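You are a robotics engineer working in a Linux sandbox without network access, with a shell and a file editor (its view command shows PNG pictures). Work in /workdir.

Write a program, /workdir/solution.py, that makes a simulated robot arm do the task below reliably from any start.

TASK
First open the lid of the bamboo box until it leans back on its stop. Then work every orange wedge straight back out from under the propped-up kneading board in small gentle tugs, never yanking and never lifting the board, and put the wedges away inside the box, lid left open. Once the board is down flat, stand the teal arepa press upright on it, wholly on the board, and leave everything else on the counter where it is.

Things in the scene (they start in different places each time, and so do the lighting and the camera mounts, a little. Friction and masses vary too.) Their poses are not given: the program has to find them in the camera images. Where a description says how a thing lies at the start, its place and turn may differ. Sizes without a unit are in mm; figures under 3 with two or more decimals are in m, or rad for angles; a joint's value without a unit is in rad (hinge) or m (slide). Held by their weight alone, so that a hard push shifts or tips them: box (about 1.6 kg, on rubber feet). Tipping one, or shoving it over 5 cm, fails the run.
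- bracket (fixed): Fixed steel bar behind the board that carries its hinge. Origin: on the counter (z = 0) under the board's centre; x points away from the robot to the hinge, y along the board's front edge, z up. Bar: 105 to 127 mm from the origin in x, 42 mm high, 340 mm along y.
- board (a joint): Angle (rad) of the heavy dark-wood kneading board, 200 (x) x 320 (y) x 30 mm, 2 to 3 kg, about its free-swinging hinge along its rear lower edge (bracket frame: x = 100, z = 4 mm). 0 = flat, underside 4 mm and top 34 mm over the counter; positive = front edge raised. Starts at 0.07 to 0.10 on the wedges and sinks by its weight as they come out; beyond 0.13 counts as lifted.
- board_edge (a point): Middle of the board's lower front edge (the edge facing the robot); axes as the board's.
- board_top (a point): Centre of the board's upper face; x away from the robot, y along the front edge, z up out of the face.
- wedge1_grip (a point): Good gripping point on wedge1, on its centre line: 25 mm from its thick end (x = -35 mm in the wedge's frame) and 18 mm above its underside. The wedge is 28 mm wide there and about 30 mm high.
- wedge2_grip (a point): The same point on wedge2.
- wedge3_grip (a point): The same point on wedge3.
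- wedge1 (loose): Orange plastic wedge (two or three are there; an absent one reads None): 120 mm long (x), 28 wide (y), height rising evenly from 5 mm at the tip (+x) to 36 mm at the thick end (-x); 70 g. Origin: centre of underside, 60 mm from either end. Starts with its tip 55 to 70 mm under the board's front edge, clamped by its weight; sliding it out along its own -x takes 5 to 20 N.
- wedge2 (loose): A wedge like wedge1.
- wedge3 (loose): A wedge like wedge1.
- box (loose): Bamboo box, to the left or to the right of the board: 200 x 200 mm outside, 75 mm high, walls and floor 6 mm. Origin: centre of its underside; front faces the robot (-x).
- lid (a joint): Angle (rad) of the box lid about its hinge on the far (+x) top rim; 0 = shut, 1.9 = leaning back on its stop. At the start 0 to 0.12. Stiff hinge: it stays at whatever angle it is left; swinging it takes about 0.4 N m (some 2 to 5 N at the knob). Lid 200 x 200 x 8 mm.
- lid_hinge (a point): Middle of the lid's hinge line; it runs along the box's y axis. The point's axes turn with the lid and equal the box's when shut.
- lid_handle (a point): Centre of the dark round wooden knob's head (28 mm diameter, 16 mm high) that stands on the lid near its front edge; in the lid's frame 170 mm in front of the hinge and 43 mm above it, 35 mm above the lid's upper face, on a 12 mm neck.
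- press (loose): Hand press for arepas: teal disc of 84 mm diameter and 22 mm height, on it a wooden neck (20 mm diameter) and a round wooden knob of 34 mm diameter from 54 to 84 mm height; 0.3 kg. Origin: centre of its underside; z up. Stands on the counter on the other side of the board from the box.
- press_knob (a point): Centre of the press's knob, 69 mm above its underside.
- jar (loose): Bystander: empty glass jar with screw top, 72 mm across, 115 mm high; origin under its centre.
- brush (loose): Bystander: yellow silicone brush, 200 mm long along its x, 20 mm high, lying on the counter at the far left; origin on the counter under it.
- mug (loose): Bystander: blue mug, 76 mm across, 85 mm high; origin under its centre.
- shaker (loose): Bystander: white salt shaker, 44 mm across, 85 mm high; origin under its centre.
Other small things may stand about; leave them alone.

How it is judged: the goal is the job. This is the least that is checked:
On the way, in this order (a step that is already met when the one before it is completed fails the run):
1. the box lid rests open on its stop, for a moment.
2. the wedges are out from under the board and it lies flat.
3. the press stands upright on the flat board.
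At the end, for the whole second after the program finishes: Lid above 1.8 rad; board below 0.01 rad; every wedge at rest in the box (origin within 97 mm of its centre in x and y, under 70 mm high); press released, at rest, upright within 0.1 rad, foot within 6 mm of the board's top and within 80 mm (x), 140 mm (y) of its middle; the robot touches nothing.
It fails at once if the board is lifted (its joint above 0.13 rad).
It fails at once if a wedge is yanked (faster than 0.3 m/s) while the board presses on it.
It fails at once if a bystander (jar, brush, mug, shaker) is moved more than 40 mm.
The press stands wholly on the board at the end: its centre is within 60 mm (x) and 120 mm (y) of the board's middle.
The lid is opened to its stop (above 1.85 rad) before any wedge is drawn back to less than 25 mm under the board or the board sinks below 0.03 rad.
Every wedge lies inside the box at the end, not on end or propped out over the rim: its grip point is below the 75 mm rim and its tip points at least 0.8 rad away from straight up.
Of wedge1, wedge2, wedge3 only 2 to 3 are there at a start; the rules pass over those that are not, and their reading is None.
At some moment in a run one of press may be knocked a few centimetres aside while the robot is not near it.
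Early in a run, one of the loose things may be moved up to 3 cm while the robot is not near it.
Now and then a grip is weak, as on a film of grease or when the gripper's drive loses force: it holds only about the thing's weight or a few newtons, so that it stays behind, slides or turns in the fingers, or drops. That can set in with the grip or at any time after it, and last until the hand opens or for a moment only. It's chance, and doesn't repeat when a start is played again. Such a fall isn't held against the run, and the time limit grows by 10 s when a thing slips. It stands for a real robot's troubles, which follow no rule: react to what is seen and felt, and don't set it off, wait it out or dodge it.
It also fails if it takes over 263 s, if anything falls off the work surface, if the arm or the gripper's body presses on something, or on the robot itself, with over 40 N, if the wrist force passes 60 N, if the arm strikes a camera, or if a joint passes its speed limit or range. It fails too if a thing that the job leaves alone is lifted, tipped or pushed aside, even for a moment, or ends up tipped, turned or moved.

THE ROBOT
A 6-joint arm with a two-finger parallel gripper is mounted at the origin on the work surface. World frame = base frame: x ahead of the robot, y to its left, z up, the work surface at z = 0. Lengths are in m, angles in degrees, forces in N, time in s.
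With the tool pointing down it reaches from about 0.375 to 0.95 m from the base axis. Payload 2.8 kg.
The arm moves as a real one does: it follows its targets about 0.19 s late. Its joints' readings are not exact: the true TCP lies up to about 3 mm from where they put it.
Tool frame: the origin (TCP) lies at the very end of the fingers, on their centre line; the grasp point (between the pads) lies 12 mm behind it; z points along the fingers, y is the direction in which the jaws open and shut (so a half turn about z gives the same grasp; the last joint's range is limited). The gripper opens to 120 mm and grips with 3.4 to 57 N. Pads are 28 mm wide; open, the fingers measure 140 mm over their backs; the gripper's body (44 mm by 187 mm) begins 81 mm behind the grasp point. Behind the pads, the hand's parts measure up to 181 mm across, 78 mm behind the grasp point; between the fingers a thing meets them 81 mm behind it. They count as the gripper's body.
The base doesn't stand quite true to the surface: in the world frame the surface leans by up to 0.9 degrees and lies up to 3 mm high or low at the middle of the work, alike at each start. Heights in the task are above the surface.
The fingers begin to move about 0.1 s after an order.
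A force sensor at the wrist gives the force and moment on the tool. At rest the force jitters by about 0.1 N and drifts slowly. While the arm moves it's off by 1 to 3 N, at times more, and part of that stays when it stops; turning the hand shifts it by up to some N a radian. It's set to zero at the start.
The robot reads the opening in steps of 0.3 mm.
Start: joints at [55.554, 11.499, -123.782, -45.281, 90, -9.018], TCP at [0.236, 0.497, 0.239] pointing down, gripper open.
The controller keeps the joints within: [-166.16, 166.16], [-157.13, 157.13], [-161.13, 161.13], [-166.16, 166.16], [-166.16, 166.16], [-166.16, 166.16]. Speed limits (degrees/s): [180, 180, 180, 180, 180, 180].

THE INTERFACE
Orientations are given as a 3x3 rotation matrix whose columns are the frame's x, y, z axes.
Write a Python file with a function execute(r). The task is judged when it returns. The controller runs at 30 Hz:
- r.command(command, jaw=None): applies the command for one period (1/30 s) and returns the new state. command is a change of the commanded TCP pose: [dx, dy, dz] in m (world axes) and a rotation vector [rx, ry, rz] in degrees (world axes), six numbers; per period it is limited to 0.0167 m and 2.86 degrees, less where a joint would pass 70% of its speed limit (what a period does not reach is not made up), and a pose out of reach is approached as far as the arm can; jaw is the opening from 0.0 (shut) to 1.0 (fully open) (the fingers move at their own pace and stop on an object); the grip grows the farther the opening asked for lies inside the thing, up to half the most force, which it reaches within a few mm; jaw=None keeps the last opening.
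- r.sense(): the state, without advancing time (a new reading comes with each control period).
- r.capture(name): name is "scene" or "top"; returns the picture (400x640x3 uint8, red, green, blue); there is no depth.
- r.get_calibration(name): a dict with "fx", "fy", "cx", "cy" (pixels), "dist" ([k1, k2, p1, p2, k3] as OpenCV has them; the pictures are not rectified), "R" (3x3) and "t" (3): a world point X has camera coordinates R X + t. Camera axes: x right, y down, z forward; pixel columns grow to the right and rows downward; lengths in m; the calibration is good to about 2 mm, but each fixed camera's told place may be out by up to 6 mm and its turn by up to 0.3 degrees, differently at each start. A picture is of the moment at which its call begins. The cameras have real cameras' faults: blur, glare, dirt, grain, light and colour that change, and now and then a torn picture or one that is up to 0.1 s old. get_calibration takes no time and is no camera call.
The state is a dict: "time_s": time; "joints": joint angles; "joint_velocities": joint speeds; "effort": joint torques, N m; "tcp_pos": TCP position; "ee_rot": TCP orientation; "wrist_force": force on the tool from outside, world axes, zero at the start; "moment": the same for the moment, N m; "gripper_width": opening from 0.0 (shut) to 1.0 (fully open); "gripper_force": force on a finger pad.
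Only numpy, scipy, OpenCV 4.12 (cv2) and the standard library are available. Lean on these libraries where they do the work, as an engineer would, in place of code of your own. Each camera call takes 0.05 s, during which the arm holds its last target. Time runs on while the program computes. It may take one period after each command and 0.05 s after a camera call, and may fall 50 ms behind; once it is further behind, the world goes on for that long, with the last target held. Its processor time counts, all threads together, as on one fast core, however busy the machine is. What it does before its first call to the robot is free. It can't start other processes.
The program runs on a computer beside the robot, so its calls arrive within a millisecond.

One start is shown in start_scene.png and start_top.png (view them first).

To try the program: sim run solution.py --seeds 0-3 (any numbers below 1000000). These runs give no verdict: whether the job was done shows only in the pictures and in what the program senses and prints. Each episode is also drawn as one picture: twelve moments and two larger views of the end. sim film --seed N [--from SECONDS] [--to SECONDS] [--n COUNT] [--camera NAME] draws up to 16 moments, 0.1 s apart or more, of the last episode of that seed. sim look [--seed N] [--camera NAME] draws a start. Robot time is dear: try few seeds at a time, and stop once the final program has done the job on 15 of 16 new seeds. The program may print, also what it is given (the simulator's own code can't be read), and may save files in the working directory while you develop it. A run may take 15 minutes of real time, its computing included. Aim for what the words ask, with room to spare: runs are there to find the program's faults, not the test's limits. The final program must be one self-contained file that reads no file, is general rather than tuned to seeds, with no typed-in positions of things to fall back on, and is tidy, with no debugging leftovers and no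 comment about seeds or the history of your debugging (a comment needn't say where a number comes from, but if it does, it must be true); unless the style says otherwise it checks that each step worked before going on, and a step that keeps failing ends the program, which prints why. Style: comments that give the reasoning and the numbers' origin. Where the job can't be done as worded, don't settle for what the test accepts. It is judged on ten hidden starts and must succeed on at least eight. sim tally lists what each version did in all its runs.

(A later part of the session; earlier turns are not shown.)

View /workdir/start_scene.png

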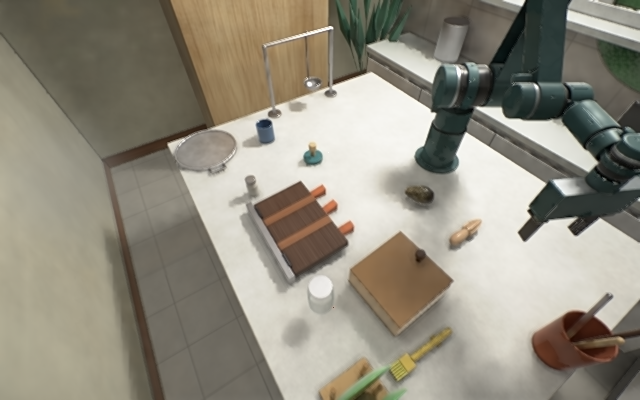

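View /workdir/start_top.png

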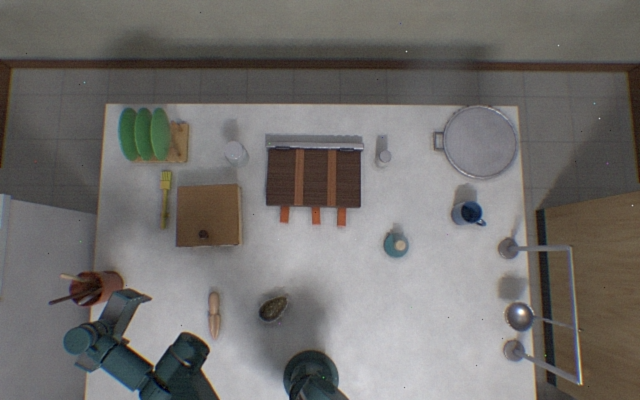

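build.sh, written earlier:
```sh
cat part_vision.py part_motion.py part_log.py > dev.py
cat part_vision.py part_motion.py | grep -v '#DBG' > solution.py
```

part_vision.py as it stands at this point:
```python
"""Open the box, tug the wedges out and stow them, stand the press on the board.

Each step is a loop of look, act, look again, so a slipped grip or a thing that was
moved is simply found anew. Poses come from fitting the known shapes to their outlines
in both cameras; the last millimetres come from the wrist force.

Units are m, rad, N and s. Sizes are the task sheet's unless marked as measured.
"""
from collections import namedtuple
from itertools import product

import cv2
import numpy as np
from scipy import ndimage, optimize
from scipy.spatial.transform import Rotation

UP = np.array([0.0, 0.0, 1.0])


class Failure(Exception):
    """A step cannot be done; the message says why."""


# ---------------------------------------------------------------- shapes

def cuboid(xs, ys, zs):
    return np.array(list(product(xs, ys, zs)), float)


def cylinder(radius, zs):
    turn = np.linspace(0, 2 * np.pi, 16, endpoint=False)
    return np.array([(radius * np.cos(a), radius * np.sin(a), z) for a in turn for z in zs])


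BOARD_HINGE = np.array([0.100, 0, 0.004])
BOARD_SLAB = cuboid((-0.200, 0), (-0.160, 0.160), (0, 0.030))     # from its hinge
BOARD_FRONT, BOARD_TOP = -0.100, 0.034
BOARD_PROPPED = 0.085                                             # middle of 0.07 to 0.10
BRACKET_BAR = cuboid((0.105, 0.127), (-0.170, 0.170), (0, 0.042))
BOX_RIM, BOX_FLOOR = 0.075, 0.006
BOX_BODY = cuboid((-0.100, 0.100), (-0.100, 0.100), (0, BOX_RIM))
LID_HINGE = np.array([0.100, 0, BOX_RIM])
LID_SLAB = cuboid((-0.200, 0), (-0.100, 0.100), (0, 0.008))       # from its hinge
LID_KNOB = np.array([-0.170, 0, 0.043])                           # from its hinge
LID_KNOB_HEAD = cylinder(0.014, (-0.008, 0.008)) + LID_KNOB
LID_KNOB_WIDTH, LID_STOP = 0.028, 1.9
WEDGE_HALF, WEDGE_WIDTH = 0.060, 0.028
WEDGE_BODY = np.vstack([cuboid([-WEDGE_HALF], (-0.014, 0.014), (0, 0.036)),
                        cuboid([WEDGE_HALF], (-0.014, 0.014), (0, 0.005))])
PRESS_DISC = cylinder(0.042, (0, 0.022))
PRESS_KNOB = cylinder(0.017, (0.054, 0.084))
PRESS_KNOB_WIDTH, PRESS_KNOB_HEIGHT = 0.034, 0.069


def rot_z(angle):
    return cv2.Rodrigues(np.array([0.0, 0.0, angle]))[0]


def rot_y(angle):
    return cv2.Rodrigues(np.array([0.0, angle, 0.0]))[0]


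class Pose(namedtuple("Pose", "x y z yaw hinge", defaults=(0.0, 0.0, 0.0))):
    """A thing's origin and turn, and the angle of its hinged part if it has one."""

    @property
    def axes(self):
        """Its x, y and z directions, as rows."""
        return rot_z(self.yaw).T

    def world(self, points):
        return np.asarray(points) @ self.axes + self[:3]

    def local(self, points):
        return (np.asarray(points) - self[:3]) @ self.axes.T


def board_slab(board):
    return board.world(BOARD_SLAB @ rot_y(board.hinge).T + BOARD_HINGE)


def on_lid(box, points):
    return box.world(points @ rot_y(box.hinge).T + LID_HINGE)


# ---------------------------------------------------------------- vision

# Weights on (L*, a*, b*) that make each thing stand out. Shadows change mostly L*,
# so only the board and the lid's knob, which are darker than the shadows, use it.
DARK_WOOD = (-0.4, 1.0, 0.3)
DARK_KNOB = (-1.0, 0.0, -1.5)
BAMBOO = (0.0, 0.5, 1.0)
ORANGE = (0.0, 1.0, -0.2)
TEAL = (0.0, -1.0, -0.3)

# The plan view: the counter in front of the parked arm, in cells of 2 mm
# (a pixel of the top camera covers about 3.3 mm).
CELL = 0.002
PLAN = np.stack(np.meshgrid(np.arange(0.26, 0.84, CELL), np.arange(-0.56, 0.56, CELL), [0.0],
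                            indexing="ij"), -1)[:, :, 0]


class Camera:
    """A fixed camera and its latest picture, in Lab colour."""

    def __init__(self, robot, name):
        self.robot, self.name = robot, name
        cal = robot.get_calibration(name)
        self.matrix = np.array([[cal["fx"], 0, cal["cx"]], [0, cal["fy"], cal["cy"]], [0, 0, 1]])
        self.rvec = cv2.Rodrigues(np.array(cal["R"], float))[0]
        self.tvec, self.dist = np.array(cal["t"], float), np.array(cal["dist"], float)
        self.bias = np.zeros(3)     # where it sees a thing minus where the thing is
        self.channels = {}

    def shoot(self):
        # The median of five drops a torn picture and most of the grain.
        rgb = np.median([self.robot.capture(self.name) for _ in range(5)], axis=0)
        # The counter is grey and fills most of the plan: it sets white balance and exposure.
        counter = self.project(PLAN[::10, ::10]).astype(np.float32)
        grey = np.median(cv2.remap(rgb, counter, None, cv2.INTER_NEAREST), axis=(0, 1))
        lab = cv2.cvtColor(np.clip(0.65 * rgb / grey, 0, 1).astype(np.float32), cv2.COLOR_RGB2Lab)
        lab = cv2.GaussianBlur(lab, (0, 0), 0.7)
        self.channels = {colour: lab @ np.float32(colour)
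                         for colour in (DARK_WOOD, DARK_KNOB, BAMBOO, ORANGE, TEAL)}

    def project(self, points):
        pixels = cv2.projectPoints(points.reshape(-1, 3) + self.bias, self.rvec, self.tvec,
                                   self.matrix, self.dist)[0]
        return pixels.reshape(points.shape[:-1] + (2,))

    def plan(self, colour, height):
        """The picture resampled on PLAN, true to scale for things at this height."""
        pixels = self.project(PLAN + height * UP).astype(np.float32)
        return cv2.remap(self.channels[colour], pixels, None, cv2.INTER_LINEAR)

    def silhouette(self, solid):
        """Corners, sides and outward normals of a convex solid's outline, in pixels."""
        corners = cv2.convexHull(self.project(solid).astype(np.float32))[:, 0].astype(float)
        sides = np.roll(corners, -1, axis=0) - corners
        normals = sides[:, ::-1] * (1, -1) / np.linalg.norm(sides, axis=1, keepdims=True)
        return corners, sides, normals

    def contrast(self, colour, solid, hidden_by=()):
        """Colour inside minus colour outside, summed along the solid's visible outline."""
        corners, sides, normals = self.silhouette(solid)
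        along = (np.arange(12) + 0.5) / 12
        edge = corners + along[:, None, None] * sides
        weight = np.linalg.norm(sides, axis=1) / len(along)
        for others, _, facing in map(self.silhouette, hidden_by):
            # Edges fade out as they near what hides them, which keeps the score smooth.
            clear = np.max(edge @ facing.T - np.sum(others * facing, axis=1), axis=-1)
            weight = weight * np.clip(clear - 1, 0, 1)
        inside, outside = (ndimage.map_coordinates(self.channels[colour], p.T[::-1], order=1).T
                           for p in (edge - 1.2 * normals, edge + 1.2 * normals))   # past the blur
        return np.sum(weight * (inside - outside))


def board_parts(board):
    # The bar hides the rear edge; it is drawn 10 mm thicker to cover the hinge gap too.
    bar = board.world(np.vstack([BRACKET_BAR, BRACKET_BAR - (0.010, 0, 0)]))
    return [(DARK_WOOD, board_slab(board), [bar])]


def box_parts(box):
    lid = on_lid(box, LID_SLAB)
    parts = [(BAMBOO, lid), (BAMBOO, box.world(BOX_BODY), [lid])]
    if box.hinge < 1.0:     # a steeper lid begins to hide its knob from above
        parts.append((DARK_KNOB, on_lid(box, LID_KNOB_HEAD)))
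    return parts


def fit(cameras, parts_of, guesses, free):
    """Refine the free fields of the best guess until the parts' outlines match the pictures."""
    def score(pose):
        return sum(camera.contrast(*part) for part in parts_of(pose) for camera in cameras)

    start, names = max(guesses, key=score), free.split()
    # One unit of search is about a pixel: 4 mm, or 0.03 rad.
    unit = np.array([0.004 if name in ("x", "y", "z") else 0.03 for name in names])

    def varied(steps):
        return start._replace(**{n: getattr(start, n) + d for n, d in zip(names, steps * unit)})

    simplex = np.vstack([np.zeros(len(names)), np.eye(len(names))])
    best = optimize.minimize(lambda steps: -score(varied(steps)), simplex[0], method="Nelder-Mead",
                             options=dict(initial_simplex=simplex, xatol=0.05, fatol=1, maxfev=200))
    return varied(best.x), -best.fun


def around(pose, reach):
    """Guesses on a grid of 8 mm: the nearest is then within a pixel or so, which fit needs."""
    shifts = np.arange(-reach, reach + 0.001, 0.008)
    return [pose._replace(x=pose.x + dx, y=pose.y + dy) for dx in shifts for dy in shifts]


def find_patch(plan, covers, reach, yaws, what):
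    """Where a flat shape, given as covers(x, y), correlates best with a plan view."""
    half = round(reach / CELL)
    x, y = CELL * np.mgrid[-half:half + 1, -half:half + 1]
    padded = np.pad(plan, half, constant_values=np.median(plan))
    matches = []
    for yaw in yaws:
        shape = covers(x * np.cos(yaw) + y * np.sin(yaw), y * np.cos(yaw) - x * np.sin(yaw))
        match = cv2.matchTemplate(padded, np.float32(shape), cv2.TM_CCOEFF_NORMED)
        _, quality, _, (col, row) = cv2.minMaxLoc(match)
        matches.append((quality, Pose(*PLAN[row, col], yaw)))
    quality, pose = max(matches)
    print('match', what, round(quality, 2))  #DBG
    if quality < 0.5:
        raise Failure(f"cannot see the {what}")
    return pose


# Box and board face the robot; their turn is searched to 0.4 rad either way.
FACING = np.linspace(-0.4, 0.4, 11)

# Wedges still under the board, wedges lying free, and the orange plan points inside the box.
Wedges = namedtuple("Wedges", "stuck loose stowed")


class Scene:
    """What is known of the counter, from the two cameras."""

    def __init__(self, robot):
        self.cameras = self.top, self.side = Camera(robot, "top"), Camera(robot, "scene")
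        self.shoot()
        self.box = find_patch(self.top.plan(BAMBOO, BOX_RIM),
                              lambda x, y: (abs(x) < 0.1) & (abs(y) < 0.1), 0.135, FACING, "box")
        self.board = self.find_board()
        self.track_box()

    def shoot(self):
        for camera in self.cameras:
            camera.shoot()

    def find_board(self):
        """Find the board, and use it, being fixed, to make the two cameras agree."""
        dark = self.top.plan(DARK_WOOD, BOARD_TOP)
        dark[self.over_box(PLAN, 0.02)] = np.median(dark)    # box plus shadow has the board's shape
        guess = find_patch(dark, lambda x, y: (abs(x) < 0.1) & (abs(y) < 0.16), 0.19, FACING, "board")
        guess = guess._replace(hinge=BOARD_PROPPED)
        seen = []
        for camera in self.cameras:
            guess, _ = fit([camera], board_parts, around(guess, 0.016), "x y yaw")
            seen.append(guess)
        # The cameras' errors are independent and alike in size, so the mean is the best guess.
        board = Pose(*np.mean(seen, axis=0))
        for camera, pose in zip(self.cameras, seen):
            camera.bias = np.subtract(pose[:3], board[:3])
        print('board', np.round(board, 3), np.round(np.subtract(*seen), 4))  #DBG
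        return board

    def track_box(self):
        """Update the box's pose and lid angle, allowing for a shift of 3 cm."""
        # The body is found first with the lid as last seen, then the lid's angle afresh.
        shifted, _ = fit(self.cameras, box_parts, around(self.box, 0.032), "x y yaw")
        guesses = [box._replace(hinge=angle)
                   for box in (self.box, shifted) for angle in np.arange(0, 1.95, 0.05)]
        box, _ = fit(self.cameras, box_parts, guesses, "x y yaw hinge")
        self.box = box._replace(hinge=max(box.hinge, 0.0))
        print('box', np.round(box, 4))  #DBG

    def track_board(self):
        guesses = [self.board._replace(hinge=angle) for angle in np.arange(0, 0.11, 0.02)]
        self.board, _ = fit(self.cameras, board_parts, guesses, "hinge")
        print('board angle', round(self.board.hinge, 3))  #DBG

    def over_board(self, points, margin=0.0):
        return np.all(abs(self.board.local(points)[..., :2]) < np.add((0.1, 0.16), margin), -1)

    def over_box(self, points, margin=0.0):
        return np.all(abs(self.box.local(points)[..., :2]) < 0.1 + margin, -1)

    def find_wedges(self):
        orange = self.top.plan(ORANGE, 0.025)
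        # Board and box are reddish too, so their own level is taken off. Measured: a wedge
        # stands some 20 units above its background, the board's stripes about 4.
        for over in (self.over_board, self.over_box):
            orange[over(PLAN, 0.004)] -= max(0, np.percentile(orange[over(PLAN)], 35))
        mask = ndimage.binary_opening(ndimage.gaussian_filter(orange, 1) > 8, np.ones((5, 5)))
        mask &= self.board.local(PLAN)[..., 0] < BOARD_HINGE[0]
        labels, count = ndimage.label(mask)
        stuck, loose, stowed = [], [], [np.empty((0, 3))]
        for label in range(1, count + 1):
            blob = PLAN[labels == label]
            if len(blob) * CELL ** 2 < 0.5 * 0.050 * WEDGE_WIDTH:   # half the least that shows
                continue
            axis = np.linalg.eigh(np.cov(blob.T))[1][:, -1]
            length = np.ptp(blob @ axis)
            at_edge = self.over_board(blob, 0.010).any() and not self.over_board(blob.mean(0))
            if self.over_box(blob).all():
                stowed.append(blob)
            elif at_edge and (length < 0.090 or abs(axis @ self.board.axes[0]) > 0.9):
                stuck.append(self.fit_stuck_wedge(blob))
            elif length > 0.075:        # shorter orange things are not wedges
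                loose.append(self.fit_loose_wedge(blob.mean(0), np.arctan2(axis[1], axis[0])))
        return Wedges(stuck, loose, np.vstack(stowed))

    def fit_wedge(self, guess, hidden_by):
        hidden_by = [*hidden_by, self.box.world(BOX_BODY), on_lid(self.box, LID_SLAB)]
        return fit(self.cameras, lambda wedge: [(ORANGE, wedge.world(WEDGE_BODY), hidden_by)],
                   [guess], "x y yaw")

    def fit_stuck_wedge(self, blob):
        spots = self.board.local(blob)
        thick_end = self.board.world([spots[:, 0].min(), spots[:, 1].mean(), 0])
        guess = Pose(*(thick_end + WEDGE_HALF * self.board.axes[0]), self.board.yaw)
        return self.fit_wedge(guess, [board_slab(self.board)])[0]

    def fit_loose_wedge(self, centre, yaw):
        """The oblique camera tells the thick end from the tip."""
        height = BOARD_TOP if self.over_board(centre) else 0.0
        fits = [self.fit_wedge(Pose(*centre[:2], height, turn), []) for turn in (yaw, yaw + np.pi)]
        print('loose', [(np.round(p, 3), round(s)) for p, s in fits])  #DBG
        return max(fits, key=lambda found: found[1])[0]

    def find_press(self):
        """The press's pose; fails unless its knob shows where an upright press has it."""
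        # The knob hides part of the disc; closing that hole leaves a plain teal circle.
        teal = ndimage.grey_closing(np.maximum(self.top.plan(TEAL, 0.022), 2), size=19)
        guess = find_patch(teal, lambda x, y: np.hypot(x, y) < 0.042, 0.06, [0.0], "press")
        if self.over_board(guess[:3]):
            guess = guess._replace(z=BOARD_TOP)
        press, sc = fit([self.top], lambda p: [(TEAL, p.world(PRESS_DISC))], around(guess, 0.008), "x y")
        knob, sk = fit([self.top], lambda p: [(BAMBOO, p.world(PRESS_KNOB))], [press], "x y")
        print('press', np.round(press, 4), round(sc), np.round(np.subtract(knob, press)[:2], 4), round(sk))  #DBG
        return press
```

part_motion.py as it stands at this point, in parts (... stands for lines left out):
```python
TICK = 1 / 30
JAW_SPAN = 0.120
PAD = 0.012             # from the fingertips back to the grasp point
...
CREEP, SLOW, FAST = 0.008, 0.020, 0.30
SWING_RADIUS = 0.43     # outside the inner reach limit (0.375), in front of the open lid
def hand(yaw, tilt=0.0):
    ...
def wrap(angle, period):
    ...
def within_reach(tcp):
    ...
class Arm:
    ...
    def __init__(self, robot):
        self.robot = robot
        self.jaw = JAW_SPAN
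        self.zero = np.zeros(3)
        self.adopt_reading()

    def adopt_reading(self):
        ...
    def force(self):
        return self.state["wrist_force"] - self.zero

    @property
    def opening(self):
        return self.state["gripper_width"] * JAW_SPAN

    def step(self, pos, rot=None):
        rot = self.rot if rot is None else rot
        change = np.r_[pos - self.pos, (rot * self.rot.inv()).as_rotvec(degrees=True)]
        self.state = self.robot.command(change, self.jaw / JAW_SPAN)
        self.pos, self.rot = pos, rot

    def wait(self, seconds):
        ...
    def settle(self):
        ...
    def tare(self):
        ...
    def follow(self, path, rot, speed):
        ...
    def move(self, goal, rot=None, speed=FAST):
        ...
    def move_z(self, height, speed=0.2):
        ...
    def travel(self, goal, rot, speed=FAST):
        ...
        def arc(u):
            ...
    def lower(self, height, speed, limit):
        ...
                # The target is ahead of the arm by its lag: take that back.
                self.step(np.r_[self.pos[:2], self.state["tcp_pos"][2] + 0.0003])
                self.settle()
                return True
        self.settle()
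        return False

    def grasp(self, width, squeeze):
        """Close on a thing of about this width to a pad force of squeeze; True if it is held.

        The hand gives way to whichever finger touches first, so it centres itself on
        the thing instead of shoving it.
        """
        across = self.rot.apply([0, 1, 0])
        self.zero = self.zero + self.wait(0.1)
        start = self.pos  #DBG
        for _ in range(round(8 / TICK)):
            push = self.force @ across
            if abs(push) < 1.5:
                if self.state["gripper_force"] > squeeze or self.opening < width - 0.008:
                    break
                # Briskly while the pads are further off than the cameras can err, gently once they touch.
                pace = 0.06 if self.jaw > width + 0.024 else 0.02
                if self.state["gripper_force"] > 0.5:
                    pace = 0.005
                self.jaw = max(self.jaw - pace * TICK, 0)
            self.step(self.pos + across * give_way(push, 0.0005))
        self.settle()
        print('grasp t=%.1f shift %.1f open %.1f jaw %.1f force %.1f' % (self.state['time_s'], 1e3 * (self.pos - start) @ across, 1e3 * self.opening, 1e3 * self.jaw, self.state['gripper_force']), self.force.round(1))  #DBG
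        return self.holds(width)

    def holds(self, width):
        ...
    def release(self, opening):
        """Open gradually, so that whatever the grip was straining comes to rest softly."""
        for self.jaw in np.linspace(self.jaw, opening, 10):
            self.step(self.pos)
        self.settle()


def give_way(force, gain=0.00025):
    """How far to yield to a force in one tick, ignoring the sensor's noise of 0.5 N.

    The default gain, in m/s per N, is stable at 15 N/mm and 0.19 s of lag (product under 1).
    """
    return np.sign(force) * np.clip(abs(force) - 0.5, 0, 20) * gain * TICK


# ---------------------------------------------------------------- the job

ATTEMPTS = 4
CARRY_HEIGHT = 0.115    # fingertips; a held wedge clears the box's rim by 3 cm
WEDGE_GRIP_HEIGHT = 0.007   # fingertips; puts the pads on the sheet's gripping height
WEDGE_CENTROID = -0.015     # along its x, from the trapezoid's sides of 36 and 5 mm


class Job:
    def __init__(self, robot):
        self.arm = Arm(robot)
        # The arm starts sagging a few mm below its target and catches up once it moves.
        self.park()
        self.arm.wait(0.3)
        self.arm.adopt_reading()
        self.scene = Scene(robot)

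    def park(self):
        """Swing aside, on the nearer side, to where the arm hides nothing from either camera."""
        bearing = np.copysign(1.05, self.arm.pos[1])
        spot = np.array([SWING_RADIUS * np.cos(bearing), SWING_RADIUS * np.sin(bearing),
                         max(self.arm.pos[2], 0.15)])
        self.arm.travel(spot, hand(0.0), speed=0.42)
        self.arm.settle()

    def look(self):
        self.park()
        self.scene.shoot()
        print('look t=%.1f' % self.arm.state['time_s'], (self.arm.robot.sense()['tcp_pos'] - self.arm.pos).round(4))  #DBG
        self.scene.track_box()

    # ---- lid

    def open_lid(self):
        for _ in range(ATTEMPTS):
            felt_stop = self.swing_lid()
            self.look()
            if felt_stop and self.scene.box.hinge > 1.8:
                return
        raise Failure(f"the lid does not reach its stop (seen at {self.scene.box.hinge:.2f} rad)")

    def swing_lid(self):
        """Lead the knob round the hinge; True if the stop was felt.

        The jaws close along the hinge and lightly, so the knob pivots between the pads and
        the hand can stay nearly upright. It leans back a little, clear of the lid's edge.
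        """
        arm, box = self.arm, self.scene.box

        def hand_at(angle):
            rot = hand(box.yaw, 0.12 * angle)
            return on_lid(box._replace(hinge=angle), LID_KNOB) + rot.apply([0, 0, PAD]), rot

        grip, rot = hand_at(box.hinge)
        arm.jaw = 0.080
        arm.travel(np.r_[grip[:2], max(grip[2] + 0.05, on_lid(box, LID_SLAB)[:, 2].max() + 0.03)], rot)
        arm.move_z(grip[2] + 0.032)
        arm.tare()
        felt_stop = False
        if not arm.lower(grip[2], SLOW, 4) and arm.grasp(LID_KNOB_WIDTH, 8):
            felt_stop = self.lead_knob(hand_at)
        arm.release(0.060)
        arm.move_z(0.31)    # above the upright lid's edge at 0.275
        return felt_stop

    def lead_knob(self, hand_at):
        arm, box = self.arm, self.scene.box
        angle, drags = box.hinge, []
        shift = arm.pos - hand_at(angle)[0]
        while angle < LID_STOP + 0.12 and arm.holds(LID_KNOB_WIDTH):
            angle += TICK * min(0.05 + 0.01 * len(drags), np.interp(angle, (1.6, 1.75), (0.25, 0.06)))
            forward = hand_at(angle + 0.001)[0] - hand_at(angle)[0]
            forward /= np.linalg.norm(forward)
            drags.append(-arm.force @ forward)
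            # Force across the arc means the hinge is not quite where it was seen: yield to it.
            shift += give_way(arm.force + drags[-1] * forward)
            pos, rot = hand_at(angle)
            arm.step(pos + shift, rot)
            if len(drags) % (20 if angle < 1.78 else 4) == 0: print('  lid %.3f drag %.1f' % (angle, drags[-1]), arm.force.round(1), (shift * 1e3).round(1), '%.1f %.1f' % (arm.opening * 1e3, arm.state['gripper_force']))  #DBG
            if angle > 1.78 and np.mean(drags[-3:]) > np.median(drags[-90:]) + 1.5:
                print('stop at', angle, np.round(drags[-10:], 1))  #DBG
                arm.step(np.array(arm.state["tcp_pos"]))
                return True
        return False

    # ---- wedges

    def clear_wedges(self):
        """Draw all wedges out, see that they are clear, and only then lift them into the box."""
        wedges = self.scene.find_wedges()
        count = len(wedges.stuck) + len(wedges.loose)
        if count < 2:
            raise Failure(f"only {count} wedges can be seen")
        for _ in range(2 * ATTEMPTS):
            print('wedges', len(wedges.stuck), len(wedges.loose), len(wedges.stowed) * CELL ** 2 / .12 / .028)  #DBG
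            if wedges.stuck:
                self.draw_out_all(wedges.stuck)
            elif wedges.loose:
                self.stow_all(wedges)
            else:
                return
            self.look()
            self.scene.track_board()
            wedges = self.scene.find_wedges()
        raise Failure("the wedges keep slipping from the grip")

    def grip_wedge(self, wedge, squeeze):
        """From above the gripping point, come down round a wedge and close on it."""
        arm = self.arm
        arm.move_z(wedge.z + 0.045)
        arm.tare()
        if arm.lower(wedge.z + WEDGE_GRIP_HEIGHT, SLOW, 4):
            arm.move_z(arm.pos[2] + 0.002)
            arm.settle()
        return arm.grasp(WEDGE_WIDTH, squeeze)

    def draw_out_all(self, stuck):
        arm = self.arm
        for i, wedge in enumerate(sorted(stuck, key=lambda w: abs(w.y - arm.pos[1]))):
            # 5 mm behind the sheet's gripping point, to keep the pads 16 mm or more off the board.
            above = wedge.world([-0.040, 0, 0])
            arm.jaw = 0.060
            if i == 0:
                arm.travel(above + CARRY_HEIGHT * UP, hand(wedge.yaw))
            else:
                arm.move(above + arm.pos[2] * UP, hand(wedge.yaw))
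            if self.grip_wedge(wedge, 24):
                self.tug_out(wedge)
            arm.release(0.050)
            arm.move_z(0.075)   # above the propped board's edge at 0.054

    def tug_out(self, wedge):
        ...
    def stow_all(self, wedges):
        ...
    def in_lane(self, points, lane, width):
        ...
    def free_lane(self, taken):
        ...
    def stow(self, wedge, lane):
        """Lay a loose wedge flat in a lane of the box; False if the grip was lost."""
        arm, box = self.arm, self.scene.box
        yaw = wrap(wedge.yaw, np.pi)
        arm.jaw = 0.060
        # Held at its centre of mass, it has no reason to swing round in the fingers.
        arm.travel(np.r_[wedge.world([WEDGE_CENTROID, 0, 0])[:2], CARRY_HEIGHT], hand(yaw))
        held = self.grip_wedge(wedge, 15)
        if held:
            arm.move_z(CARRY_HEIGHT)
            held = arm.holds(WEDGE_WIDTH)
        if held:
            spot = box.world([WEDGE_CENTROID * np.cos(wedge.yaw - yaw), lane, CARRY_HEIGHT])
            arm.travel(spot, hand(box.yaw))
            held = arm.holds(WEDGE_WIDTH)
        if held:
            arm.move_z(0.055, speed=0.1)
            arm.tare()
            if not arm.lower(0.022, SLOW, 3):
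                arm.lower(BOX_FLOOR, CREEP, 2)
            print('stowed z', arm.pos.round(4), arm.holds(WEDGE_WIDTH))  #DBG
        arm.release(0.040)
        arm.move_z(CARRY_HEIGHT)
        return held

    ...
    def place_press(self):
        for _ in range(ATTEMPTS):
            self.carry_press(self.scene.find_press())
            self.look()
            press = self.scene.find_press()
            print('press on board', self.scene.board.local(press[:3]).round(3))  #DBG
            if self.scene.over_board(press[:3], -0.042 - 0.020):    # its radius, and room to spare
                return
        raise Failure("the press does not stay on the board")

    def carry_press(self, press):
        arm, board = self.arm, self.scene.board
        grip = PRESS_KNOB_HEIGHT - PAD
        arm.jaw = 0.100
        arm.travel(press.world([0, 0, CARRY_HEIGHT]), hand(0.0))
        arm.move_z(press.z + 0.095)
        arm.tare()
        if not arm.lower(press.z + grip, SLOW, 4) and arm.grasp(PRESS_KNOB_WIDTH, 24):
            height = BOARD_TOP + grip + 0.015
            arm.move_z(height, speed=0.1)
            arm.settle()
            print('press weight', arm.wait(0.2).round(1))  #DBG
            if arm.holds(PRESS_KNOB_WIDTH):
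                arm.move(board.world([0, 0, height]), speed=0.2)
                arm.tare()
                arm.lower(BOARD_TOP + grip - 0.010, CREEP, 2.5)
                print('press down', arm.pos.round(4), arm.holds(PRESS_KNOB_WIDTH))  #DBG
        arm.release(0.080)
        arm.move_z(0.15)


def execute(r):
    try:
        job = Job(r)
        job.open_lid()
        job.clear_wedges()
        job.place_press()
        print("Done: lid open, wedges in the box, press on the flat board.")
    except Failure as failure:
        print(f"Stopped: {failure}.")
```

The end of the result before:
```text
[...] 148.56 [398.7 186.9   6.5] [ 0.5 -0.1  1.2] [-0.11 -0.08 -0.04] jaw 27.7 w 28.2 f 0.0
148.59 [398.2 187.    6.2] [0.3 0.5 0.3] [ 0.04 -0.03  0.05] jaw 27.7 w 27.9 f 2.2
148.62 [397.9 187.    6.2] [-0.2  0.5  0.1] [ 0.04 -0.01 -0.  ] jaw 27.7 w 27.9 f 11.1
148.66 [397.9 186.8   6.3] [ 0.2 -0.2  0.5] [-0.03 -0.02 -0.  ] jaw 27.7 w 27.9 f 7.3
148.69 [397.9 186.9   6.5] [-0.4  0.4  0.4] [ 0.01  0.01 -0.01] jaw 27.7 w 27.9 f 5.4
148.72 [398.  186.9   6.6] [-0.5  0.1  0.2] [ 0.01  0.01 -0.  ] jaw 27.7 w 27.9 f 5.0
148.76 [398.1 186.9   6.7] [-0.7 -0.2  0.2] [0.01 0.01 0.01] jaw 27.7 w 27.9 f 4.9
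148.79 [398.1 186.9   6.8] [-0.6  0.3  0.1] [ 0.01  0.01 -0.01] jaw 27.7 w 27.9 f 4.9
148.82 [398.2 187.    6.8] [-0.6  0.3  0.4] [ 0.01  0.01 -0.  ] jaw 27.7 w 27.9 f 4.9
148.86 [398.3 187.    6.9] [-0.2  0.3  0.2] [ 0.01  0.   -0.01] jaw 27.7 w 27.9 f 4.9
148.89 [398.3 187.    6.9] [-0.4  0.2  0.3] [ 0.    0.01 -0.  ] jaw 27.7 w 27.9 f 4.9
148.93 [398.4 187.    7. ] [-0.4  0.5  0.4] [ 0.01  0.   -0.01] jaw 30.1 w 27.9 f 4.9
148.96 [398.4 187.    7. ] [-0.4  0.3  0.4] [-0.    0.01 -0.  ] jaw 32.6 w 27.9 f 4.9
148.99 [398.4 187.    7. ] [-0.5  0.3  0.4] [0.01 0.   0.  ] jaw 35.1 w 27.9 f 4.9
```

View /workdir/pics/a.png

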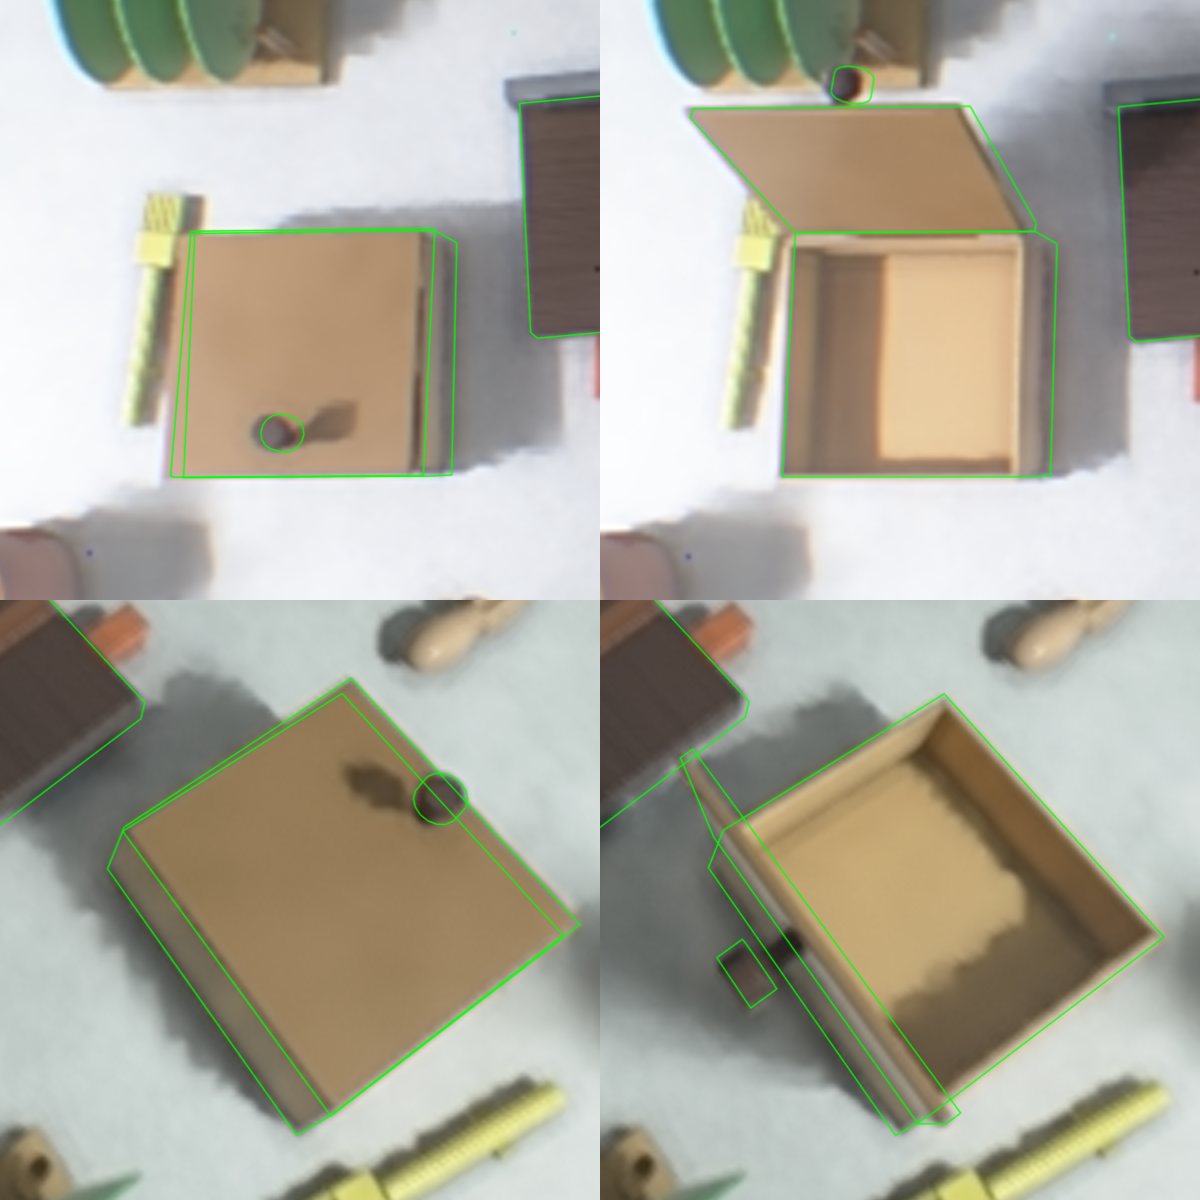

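```bash
cd /workdir; cat > ed.py <<'E'
class F:
    def __init__(s,p): s.p=p;s.s=open(p).read()
    def between(s,a,b,new):
        i=s.s.index(a);j=s.s.index(b,i) if b else len(s.s);s.s=s.s[:i]+new+s.s[j:];s.w()
    def rep(s,a,b):
        assert s.s.count(a)==1,(s.s.count(a),a);s.s=s.s.replace(a,b);s.w()
    def w(s): open(s.p,'w').write(s.s)
v=F('part_vision.py');m=F('part_motion.py')
E
python3 - <<'E'
from ed import *
v.rep("from collections import namedtuple","from collections import deque, namedtuple")
v.rep("    if box.hinge < 1.0:     # a steeper lid begins to hide its knob from above\n        parts.append((DARK_KNOB, on_lid(box, LID_KNOB_HEAD)))\n    return parts",
"    # A flat lid lies behind its knob; a steep one may stand in front of it.\n    return parts + [(DARK_KNOB, on_lid(box, LID_KNOB_HEAD), [lid] if box.hinge > 1.2 else [])]")
v.rep("def fit(cameras",'''def press_parts(press):
    return [(TEAL, on_press(press, PRESS_DISC)), (BAMBOO, on_press(press, PRESS_KNOB))]


def fit(cameras''')
v.rep("def on_lid(",'''def on_press(press, points):
    """For the press, x and y are the disc's middle, z its support and hinge its tilt, if it fell."""
    disc, points = (p @ rot_y(press.hinge).T for p in (PRESS_DISC, points))
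    return press.world(points - (disc[:, 0].mean(), 0, disc[:, 2].min()))


def on_lid(''')
v.rep("PRESS_KNOB_WIDTH, PRESS_KNOB_HEIGHT = 0.034, 0.069\n","""PRESS_KNOB_WIDTH, PRESS_KNOB_HEIGHT = 0.034, 0.069
PRESS_LEANING, PRESS_LYING = 0.5, 1.95     # tilt against the board's edge, and on rim and knob
""")
v.rep('''            blob = PLAN[labels == label]
''','''            patch = labels == label
            blob = PLAN[patch & (orange > 0.5 * np.percentile(orange[patch], 80))]   # less the blur
''')
v.between("    def fit_wedge(","    def fit_stuck",'''    def fit_wedge(self, guess, hidden_by):
        hidden_by = [*hidden_by, on_lid(self.box, LID_SLAB)]
        return fit(self.cameras, lambda wedge: [(ORANGE, wedge.world(WEDGE_BODY), hidden_by)],
                   around(guess, 0.008), "x y yaw")

''')
v.rep("[board_slab(self.board)])[0]","[board_slab(self.board), self.box.world(BOX_BODY)])[0]")
v.between("        height = BOARD_TOP if self.over_board(centre)","        print('loose'",'''        heights = [BOARD_TOP if self.over_board(centre) else 0.0]
        if self.over_box(centre, 0.03):     # dropped onto the rim, or leaning on it
            heights += [BOX_RIM / 2, BOX_RIM]
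        fits = [self.fit_wedge(Pose(*centre[:2], height, turn), [])
                for height in heights for turn in (yaw, yaw + np.pi)]
''')
v.rep("        print('loose', [(np.round(p, 3), round(s)) for p, s in fits])  #DBG\n","        print('loose', np.round(max(fits, key=lambda f: f[1])[0], 3), [round(s) for p, s in fits])  #DBG\n")
v.rep('''        """The press's pose; fails unless its knob shows where an upright press has it."""\n''','')
v.between("        press, sc = fit(",None,'''        press, _ = fit([self.top], lambda p: press_parts(p)[:1], around(guess, 0.008), "x y")
        knob, contrast = fit([self.top], lambda p: press_parts(p)[1:], [press], "x y")
        print('press', np.round(press, 4), np.round(np.subtract(knob, press)[:2], 4), round(contrast))  #DBG
        # Measured on upright presses: the knob shows within 9 mm of its place, scoring over 500.
        if np.hypot(knob.x - press.x, knob.y - press.y) < 0.015 and contrast > 200:
            return press
        guesses = [pose._replace(yaw=yaw, hinge=tilt) for pose in around(guess, 0.008)
                   for yaw in np.arange(-np.pi, np.pi, 0.25) for tilt in (PRESS_LEANING, PRESS_LYING)]
        return fit([self.top], press_parts, guesses + [press], "x y yaw")[0]
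''')

m.rep("        self.zero = np.zeros(3)\n","        self.zero = np.zeros(3)\n        self.pad_forces = deque(maxlen=5)\n")
m.rep("        self.pos, self.rot = pos, rot\n","        self.pos, self.rot = pos, rot\n        self.pad_forces.append(self.state[\"gripper_force\"])\n")
m.rep("    def step(self",'''    @property
    def holding(self):
        # The pad force can read zero for a tick when a thing shifts in the grip.
        return max(self.pad_forces) > 0.3

    def step(self''')
m.between("    def grasp(","def give_way",'''    def grasp(self, width, squeeze=None):
        """Close on a thing of about this width, fully or to a pad force; True if it is held.

        If one finger touches first, half the gap that is left is the hand's offset: it steps
        over by that much instead of shoving the thing.
        """
        across = self.rot.apply([0, 1, 0])
        self.zero = self.zero + self.wait(0.1)
        start = self.pos  #DBG
        sidesteps = 0
        while self.jaw > width - 0.003:
            gap, push = self.opening - width, self.force @ across
            if abs(push) > 1.5 and gap > 0.002 and sidesteps < 3:
                sidesteps += 1
                self.jaw = self.opening + 0.002
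                self.move(self.pos + np.sign(push) * gap / 2 * across, speed=0.04)
                self.settle()
            elif squeeze and self.pad_forces[-1] > squeeze:
                break
            # Briskly while the pads are further off than the cameras err. The fingers act 0.1 s
            # late and gain some 20 N per mm (measured), so a light grip needs a crawl.
            pace = 0.06 if gap > 0.028 else 0.002 if squeeze and self.jaw < width + 0.002 else 0.02
            self.jaw -= pace * TICK
            self.step(self.pos)
        if not squeeze:
            self.jaw = 0.008    # the full 28 N on anything here, and none if it slips out
        self.settle()
        print('grasp t=%.1f shift %.1f (%d) open %.1f jaw %.1f force %.1f' % (self.state['time_s'], 1e3 * (self.pos - start) @ across, sidesteps, 1e3 * self.opening, 1e3 * self.jaw, self.state['gripper_force']), self.force.round(1), self.pos.round(3))  #DBG
        return self.holding

    def release(self, opening):
        """Open gradually, so that whatever the grip was straining comes to rest softly."""
        for jaw in np.linspace(max(self.jaw, self.opening - 0.002), max(opening, self.opening), 10):
            self.jaw = jaw
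            self.step(self.pos)
        self.settle()


''')
m.between("def give_way","# ---------------------------------------------------------------- the job",'''def give_way(force):
    """How far to yield to a force in one tick, ignoring the sensor's noise of 0.5 N.

    0.25 mm/s per N is stable at 15 N/mm and 0.19 s of lag: their product is under 1.
    """
    return np.sign(force) * np.clip(abs(force) - 0.5, 0, 20) * 0.00025 * TICK


''')
m.rep("        arm.jaw = 0.080\n","        arm.jaw = 0.100     # still passes the knob if the box was moved 3 cm meanwhile\n")
m.rep("arm.grasp(LID_KNOB_WIDTH, 8)","arm.grasp(LID_KNOB_WIDTH, squeeze=7)")
m.between("    def lead_knob","    # ---- wedges",'''    def lead_knob(self, hand_at):
        arm, angle = self.arm, self.scene.box.hinge

        def turn(rate):
            """Swing on for one tick; returns the force against opening."""
            nonlocal angle
            before = hand_at(angle)[0]
            forward = hand_at(angle + 0.001)[0] - before
            forward /= np.linalg.norm(forward)
            drag = -arm.force @ forward
            angle += rate * TICK
            after, rot = hand_at(angle)
            # Force across the arc means the hinge is not quite where it was seen: yield to it.
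            arm.step(arm.pos + after - before + give_way(arm.force + drag * forward), rot)
            return drag

        # A lid that is nearly open already is taken back a little, to learn its free drag.
        while angle > 1.6 and arm.holding:
            turn(-0.15)
        drags = deque(maxlen=90)
        # 0.1 rad past the stop is as far as the knob can have crept on a pad and still be held.
        while angle < LID_STOP + 0.1 and arm.holding:
            # 45 mm/s at the knob, slowing to 10 mm/s, where the force reads true to 0.3 N.
            drags.append(turn(min(0.05 + 0.01 * len(drags), np.interp(angle, (1.6, 1.75), (0.25, 0.06)))))
            # The hinge alone takes 2.3 N (0.4 N m on 175 mm); by its weight the box would
            # begin to rock at about 5 N. The stop is taken to be met in between.
            stop_drag = max(np.median(drags), 2.0) + 1.2
            if angle > 1.78 and min(drags[-1], drags[-2]) > stop_drag:
                # A stop keeps pushing back when the hand pauses; a jerk of the arm does not.
                paused = [turn(0.0) for _ in range(12)]
                print('stop? %.3f base %.1f' % (angle, np.median(drags)), np.round(paused, 1), arm.pos.round(4))  #DBG
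                if np.mean(paused[6:]) > stop_drag:
                    return True
        print('lid lost', angle, arm.holding)  #DBG
        return False

''')
m.between("            else:\n                return\n","            self.look()",'''            else:
                return self.check_cleared(wedges, count)
''')
m.between("    def grip_wedge","    def draw_out_all",'''    def check_cleared(self, wedges, count):
        # Measured: with its flank a wedge shows about 1.15 times its footprint.
        seen = round(len(wedges.stowed) * CELL ** 2 / (1.15 * 2 * WEDGE_HALF * WEDGE_WIDTH))
        if seen < count:
            raise Failure(f"only {seen} of {count} wedges are in the box and no other can be seen")
        if self.scene.board.hinge > BOARD_PROPPED / 2:
            raise Failure("the board is still propped up, but no wedge can be seen under it")

    def grip_wedge(self, wedge, obstacle_height):
        """From above the gripping point, come down round a wedge and close on it."""
        arm = self.arm
        arm.move_z(obstacle_height + 0.008)
        arm.tare()
        if arm.lower(wedge.z + WEDGE_GRIP_HEIGHT, SLOW, 4):
            print('blocked', arm.pos.round(3))  #DBG
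            arm.move_z(arm.pos[2] + 0.003)
            if arm.pos[2] > wedge.z + 0.030:    # on the board's edge: try nearer the thick end
                arm.move(arm.pos - 0.010 * wedge.axes[0])
                arm.tare()
                if arm.lower(wedge.z + WEDGE_GRIP_HEIGHT, SLOW, 4):
                    return False
            arm.settle()
        return arm.grasp(WEDGE_WIDTH)

''')
m.s=m.s.replace("arm.jaw = 0.060","arm.jaw = WEDGE_JAW")
m.rep("WEDGE_CENTROID = ","WEDGE_JAW = 0.068       # 20 mm of play on each side, and still clear of the next wedge\nWEDGE_CENTROID = ")
m.rep("self.grip_wedge(wedge, 24)","self.grip_wedge(wedge, board_slab(self.scene.board._replace(hinge=0.10))[:, 2].max())")
m.rep("self.grip_wedge(wedge, 15)","self.grip_wedge(wedge, max(wedge.z + 0.036, BOX_RIM * self.scene.over_box(arm.pos, 0.05)))")
import re
m.s=re.sub(r"arm\.holds\(\w+\)","arm.holding",m.s)
m.rep("            if self.scene.over_board(press[:3], -0.042 - 0.020):    # its radius, and room to spare","            # Upright, and inside the board's edges by its radius and 20 mm to spare.\n            if press.hinge == 0 and self.scene.over_board(press[:3], -0.042 - 0.020):")
m.between("    def carry_press","def execute",'''    def carry_press(self, press):
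        """Carry the press by its knob to the middle of the board, low, in case it drops.

        A fallen press is pinched lightly across its axis, so that it swings upright under
        its knob; until it has, its rim may hang up to 12 mm lower.
        """
        arm, board = self.arm, self.scene.board
        fallen = press.hinge > 0
        grip = on_press(press, PRESS_KNOB_HEIGHT * UP) - PAD * UP
        standing = BOARD_TOP + PRESS_KNOB_HEIGHT - PAD      # fingertips, with the press on the board
        arm.jaw = WEDGE_JAW if fallen else 0.100            # allows for a knock since the last look
        arm.travel(np.r_[grip[:2], press.z + CARRY_HEIGHT], hand(wrap(press.yaw, np.pi) if fallen else 0.0))
        arm.move_z(press.z + 0.095)
        arm.tare()
        if not arm.lower(grip[2], SLOW, 4) and arm.grasp(PRESS_KNOB_WIDTH, 3 if fallen else None):
            height = standing + (0.035 if fallen else 0.018)
            arm.move_z(height, speed=0.1)
            arm.settle()
            print('press weight', arm.force.round(1), arm.pad_forces[-1])  #DBG
            if arm.holding:
                arm.move(board.world([0, 0, height]), speed=0.2)
                arm.tare()
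            if arm.holding:
                arm.lower(standing - 0.010, CREEP, 2.5)     # until the board bears its 3 N
            print('press down', arm.pos.round(4), arm.holding)  #DBG
        arm.release(0.080)
        arm.move_z(0.15)


''')
E
sh build.sh; time sim run dev.py --seeds 2,6,0,7
```

```text
seed 2: ran (28.28 s, 1.05 s of it while the program computed)
  peaks (forces smoothed over 0.04 s; joint_speed as a share of its limit): {'wrist_N': 10.0, 'joint_speed': 0.35}
  printed:
    match box 0.95
    match board 0.87
    board [ 0.579 -0.014  0.    -0.06   0.085] [ 0.0106 -0.0102  0.      0.002   0.    ]
    box [0.4251 0.3521 0.     0.0827 0.065 ]
    grasp t=12.0 shift 2.4 (1) open 27.3 jaw 27.1 force 10.9 [ 1.1 -0.8 -4.2] [0.359 0.344 0.117]
    stop? 1.887 base 2.0 [5.6 5.1 5.3 5.2 5.3 5.4 5.2 5.5 5.1 5.2 5.4 5.5] [0.6165 0.3649 0.2078]
    look t=26.0 [0.0003 0.0001 0.0007]
    box [0.4275 0.3523 0.     0.1049 1.855 ]
    Stopped: only 1 wedges can be seen.
    log 14942
seed 6: ran (161.42 s, 2.45 s of it while the program computed)
  peaks (forces smoothed over 0.04 s; joint_speed as a share of its limit): {'wrist_N': 13.28, 'joint_speed': 0.42}
  printed:
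    match box 0.95
    match board 0.81
    board [ 0.673 -0.026  0.    -0.013  0.085] [-0.0036 -0.0038  0.     -0.01    0.    ]
    box [ 0.5166 -0.3568  0.     -0.0726  0.026 ]
    grasp t=15.7 shift 2.8 (2) open 27.3 jaw 27.1 force 11.5 [-0.8  6.1  1.1] [ 0.448 -0.355  0.11 ]
    stop? 1.907 base 2.1 [5.4 5.4 5.3 5.1 4.9 4.8 4.8 4.9 4.8 4.9 5.  5. ] [ 0.7115 -0.3741  0.2073]
    look t=30.5 [0.0003 0.0002 0.0008]
    box [ 0.5229 -0.3542  0.     -0.0993  1.8447]
    wedges 3 0 0.0
    grasp t=40.1 shift 0.0 (0) open 28.2 jaw 8.0 force 28.1 [-0.2 -0.2  0.1] [ 0.531 -0.122  0.007]
    tug depth 0.060 n 162/162 [-0.9 -0.9 -2.5 28.1  7. ] [ 2.   0.8  8.2 28.1  8.6] [ 0.449 -0.121  0.008]
    grasp t=53.4 shift 0.0 (0) open 27.9 jaw 8.0 force 28.4 [-0.1  0.   0.1] [ 0.524 -0.032  0.007]
    tug depth 0.051 n 144/144 [-1.3 -1.1 -1.2 28.4  6.8] [ 0.7  0.7  0.7 28.4  7. ] [ 0.451 -0.024  0.007]
    grasp t=68.0 shift 1.7 (3) open 28.2 jaw 8.0 force 28.0 [ 1.7 -1.5 -0.3] [0.541 0.086 0.007]
    tug depth 0.067 n 162/162 [-0.3 -2.1 -9.  27.9  7. ] [ 5.2  0.8 12.4 28.5 10.2] [0.452 0.088 0.009]
    look t=77.5 [0.0003 0.0002 0.0003]
    box [ 0.5224 -0.3543  0.     -0.0997  1.8487]
    board angle -0.02
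    loose [ 0.488 -0.121  0.     0.004  0.   ] [1123, 1256]
    loose [0.489 0.088 0.    6.254 0.   ] [1097, 1230]
    loose [ 0.491 -0.029  0.     6.177  0.   ] [1096, 1232]
    wedges 0 3 0.0
    grasp t=86.9 shift 0.0 (0) open 27.9 jaw 8.0 force 28.5 [-0.1  0.2  0.2] [ 0.473 -0.121  0.007]
    stowed z [ 0.5122 -0.305   0.0139] True
    grasp t=103.6 shift 0.0 (0) open 27.9 jaw 8.0 force 28.4 [-0.  -0.1  0.2] [ 0.476 -0.027  0.007]
    stowed z [ 0.5027 -0.4005  0.0132] True
    grasp t=122.3 shift 0.0 (0) open 27.9 jaw 8.0 force 28.5 [ 0.2 -0.2 -0.2] [0.474 0.088 0.007]
    stowed z [ 0.5074 -0.3528  0.0132] True
    look t=135.3 [0.0004 0.0001 0.0006]
    box [ 0.5224 -0.3541  0.     -0.0989  1.8469]
    board angle -0.011
    wedges 0 0 3.507142857142857
    match press 0.85
    press [0.4237 0.4373 0.     0.     0.    ] [ 0.0004 -0.0083] 593
    grasp t=146.6 shift 0.0 (0) open 33.4 jaw 8.0 force 28.5 [ 0.2 -0.8  0.2] [0.424 0.437 0.057]
    press weight [-0.3  0.2 -3.6] 28.495578467845917
    press down [ 0.6727 -0.0263  0.0934] True
    look t=158.8 [0.0003 0.0001 0.0005]
    box [ 0.5222 -0.3542  0.     -0.0995  1.8481]
    match press 0.95
    press [ 0.679  -0.0259  0.034   0.      0.    ] [-0.0013  0.0003] 772
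    press on board [0.006 0.    0.034]
    Done: lid open, wedges in the box, press on the flat board.
    log 16294
seed 0: ran (100.32 s, 1.88 s of it while the program computed)
  peaks (forces smoothed over 0.04 s; joint_speed as a share of its limit): {'wrist_N': 10.3, 'joint_speed': 0.34}
  printed:
    match box 0.91
    match board 0.82
    board [ 0.618 -0.117  0.    -0.076  0.085] [ 0.0093  0.0039  0.     -0.0031  0.    ]
    box [0.4705 0.2295 0.     0.0365 0.0665]
    grasp t=11.8 shift 0.0 (0) open 27.3 jaw 27.1 force 11.6 [-1.  -1.4  0.9] [0.404 0.227 0.117]
    stop? 1.903 base 2.2 [5.7 5.7 5.7 5.8 5.7 5.5 5.7 5.5 5.5 5.5 5.8 5.6] [0.6631 0.2361 0.2102]
    look t=26.2 [0.0003 0.0001 0.0007]
    box [0.4713 0.2325 0.     0.0158 1.8648]
    wedges 2 0 0.0
    grasp t=36.5 shift 0.0 (0) open 27.9 jaw 8.0 force 28.4 [-0.1  0.8  0.4] [ 0.487 -0.103  0.007]
    tug depth 0.069 n 180/180 [-1.  -0.8 -7.  28.4  6.3] [ 1.3  1.2  0.3 28.4  7. ] [ 0.397 -0.101  0.006]
    grasp t=50.4 shift 0.0 (0) open 27.9 jaw 8.0 force 28.5 [-1.6  3.7  2.8] [ 0.479 -0.207  0.007]
    tug depth 0.068 n 180/180 [-2.  -1.1 -8.3 28.5  5.7] [ 3.8  5.9  4.8 28.5  7.1] [ 0.389 -0.2    0.006]
    look t=60.0 [0.0002 0.0003 0.0002]
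    box [0.4714 0.2324 0.     0.0172 1.8655]
    board angle -0.019
    loose [ 0.427 -0.203  0.     6.214  0.   ] [1104, 1244]
    loose [ 0.435 -0.102  0.     6.26   0.   ] [1076, 1193]
    wedges 0 2 0.0
    grasp t=67.9 shift 0.0 (0) open 27.9 jaw 8.0 force 28.4 [-0.4  0.1 -0. ] [ 0.42  -0.101  0.007]
    stowed z [0.4556 0.2802 0.0154] True
    grasp t=85.8 shift 0.0 (0) open 27.9 jaw 8.0 force 28.5 [-0.1 -0.  -0.1] [ 0.412 -0.202  0.007]
    stowed z [0.4572 0.1842 0.0156] True
    look t=97.9 [0.0002 0.0001 0.0003]
    box [0.4709 0.2327 0.     0.0153 1.8689]
    board angle -0.014
    wedges 0 0 1.3392857142857142
    Stopped: only 1 of 2 wedges are in the box and no other can be seen.
    log 01800
seed 7: ran (150.38 s, 2.05 s of it while the program computed)
  peaks (forces smoothed over 0.04 s; joint_speed as a share of its limit): {'wrist_N': 11.8, 'joint_speed': 0.35}
  printed:
    match box 0.96
    match board 0.86
    board [ 0.619 -0.007  0.    -0.045  0.085] [ 0.0028 -0.0041  0.     -0.0042  0.    ]
    box [ 0.4639  0.316   0.     -0.1149 -0.0296]
    grasp t=12.1 shift -1.1 (1) open 27.3 jaw 27.2 force 11.3 [-1.7  3.2 -2. ] [0.394 0.325 0.106]
    stop? 1.913 base 2.1 [4.9 4.6 4.7 4.5 4.5 4.5 5.  5.  4.9 4.7 5.1 5.1] [0.657  0.2948 0.2116]
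    look t=26.9 [0.0003 0.0001 0.0007]
    box [ 0.4671  0.316   0.     -0.1096  1.8602]
    wedges 3 0 0.0
    grasp t=36.4 shift 0.0 (0) open 28.2 jaw 8.0 force 28.0 [-0.  -0.2  0. ] [0.483 0.097 0.007]
    tug depth 0.060 n 162/162 [-1.2 -1.4 -2.7 27.9  6.7] [ 1.   1.3  0.4 28.   7. ] [0.402 0.092 0.007]
    grasp t=49.7 shift 0.0 (0) open 28.2 jaw 8.0 force 28.0 [ 0.2 -0.1 -0.1] [ 0.478 -0.005  0.007]
    tug depth 0.060 n 162/162 [-0.7 -1.3 -1.7 28.   6.7] [ 1.4  1.1  0.3 28.   7. ] [ 0.397 -0.001  0.007]
    grasp t=63.0 shift 0.0 (0) open 27.9 jaw 8.0 force 28.2 [-0.3 -0.7 -0. ] [ 0.481 -0.116  0.007]
    tug depth 0.068 n 162/162 [-0.8 -1.1 -7.  28.2  6. ] [ 4.   1.6  4.8 28.3  7. ] [ 0.392 -0.115  0.006]
    look t=72.0 [0.0004 0.0003 0.0003]
    box [ 0.4673  0.3159  0.     -0.1082  1.8602]
    board angle -0.017
    loose [ 0.43  -0.116  0.     0.013  0.   ] [1154, 1299]
    loose [ 4.370e-01 -4.000e-03  0.000e+00  6.204e+00  0.000e+00] [1179, 1324]
    loose [0.441 0.094 0.    0.013 0.   ] [1172, 1319]
    wedges 0 3 0.0
    grasp t=80.9 shift 0.0 (0) open 27.9 jaw 8.0 force 28.5 [0.1 0.1 0. ] [0.426 0.094 0.007]
    stowed z [0.4575 0.3652 0.0151] True
    grasp t=97.3 shift 0.0 (0) open 27.9 jaw 8.0 force 28.5 [-0.1  0.1  0. ] [ 0.422 -0.003  0.007]
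    stowed z [0.4472 0.2698 0.0151] True
    grasp t=113.9 shift 0.0 (0) open 27.9 jaw 8.0 force 28.5 [ 0.   0.1 -0.1] [ 0.415 -0.116  0.007]
    stowed z [0.4524 0.3175 0.0156] True
    look t=126.0 [0.0002 0.0002 0.0004]
    box [ 0.4669  0.3165  0.     -0.1127  1.866 ]
    board angle -0.009
    wedges 0 0 3.0071428571428576
    match press 0.9
    press [ 0.4307 -0.3896  0.      0.      0.    ] [-0.0003  0.0061] 714
    grasp t=136.9 shift 0.0 (0) open 33.4 jaw 8.0 force 28.5 [0.1 0.5 0.3] [ 0.431 -0.39   0.057]
    press weight [-0.1 -0.  -3.2] 28.498477935791016
    press down [ 0.6185 -0.0073  0.095 ] True
    look t=148.0 [0.0003 0.0002 0.0003]
    box [ 0.4672  0.3164  0.     -0.1114  1.8637]
    match press 0.97
    press [ 0.6196 -0.0061  0.034   0.      0.    ] [-0.0023 -0.0002] 788
    press on board [0.001 0.001 0.034]
    Done: lid open, wedges in the box, press on the flat board.
    log 01522
seed 0 drawn, picture: /workdir/pics/film_14_0.png
seed 2 drawn, picture: /workdir/pics/film_14_2.png
seed 6 drawn, picture: /workdir/pics/film_14_6.png
seed 7 drawn, picture: /workdir/pics/film_14_7.png
4 run

real	3m9.643s
user	0m0.042s
sys	0m0.008s
```

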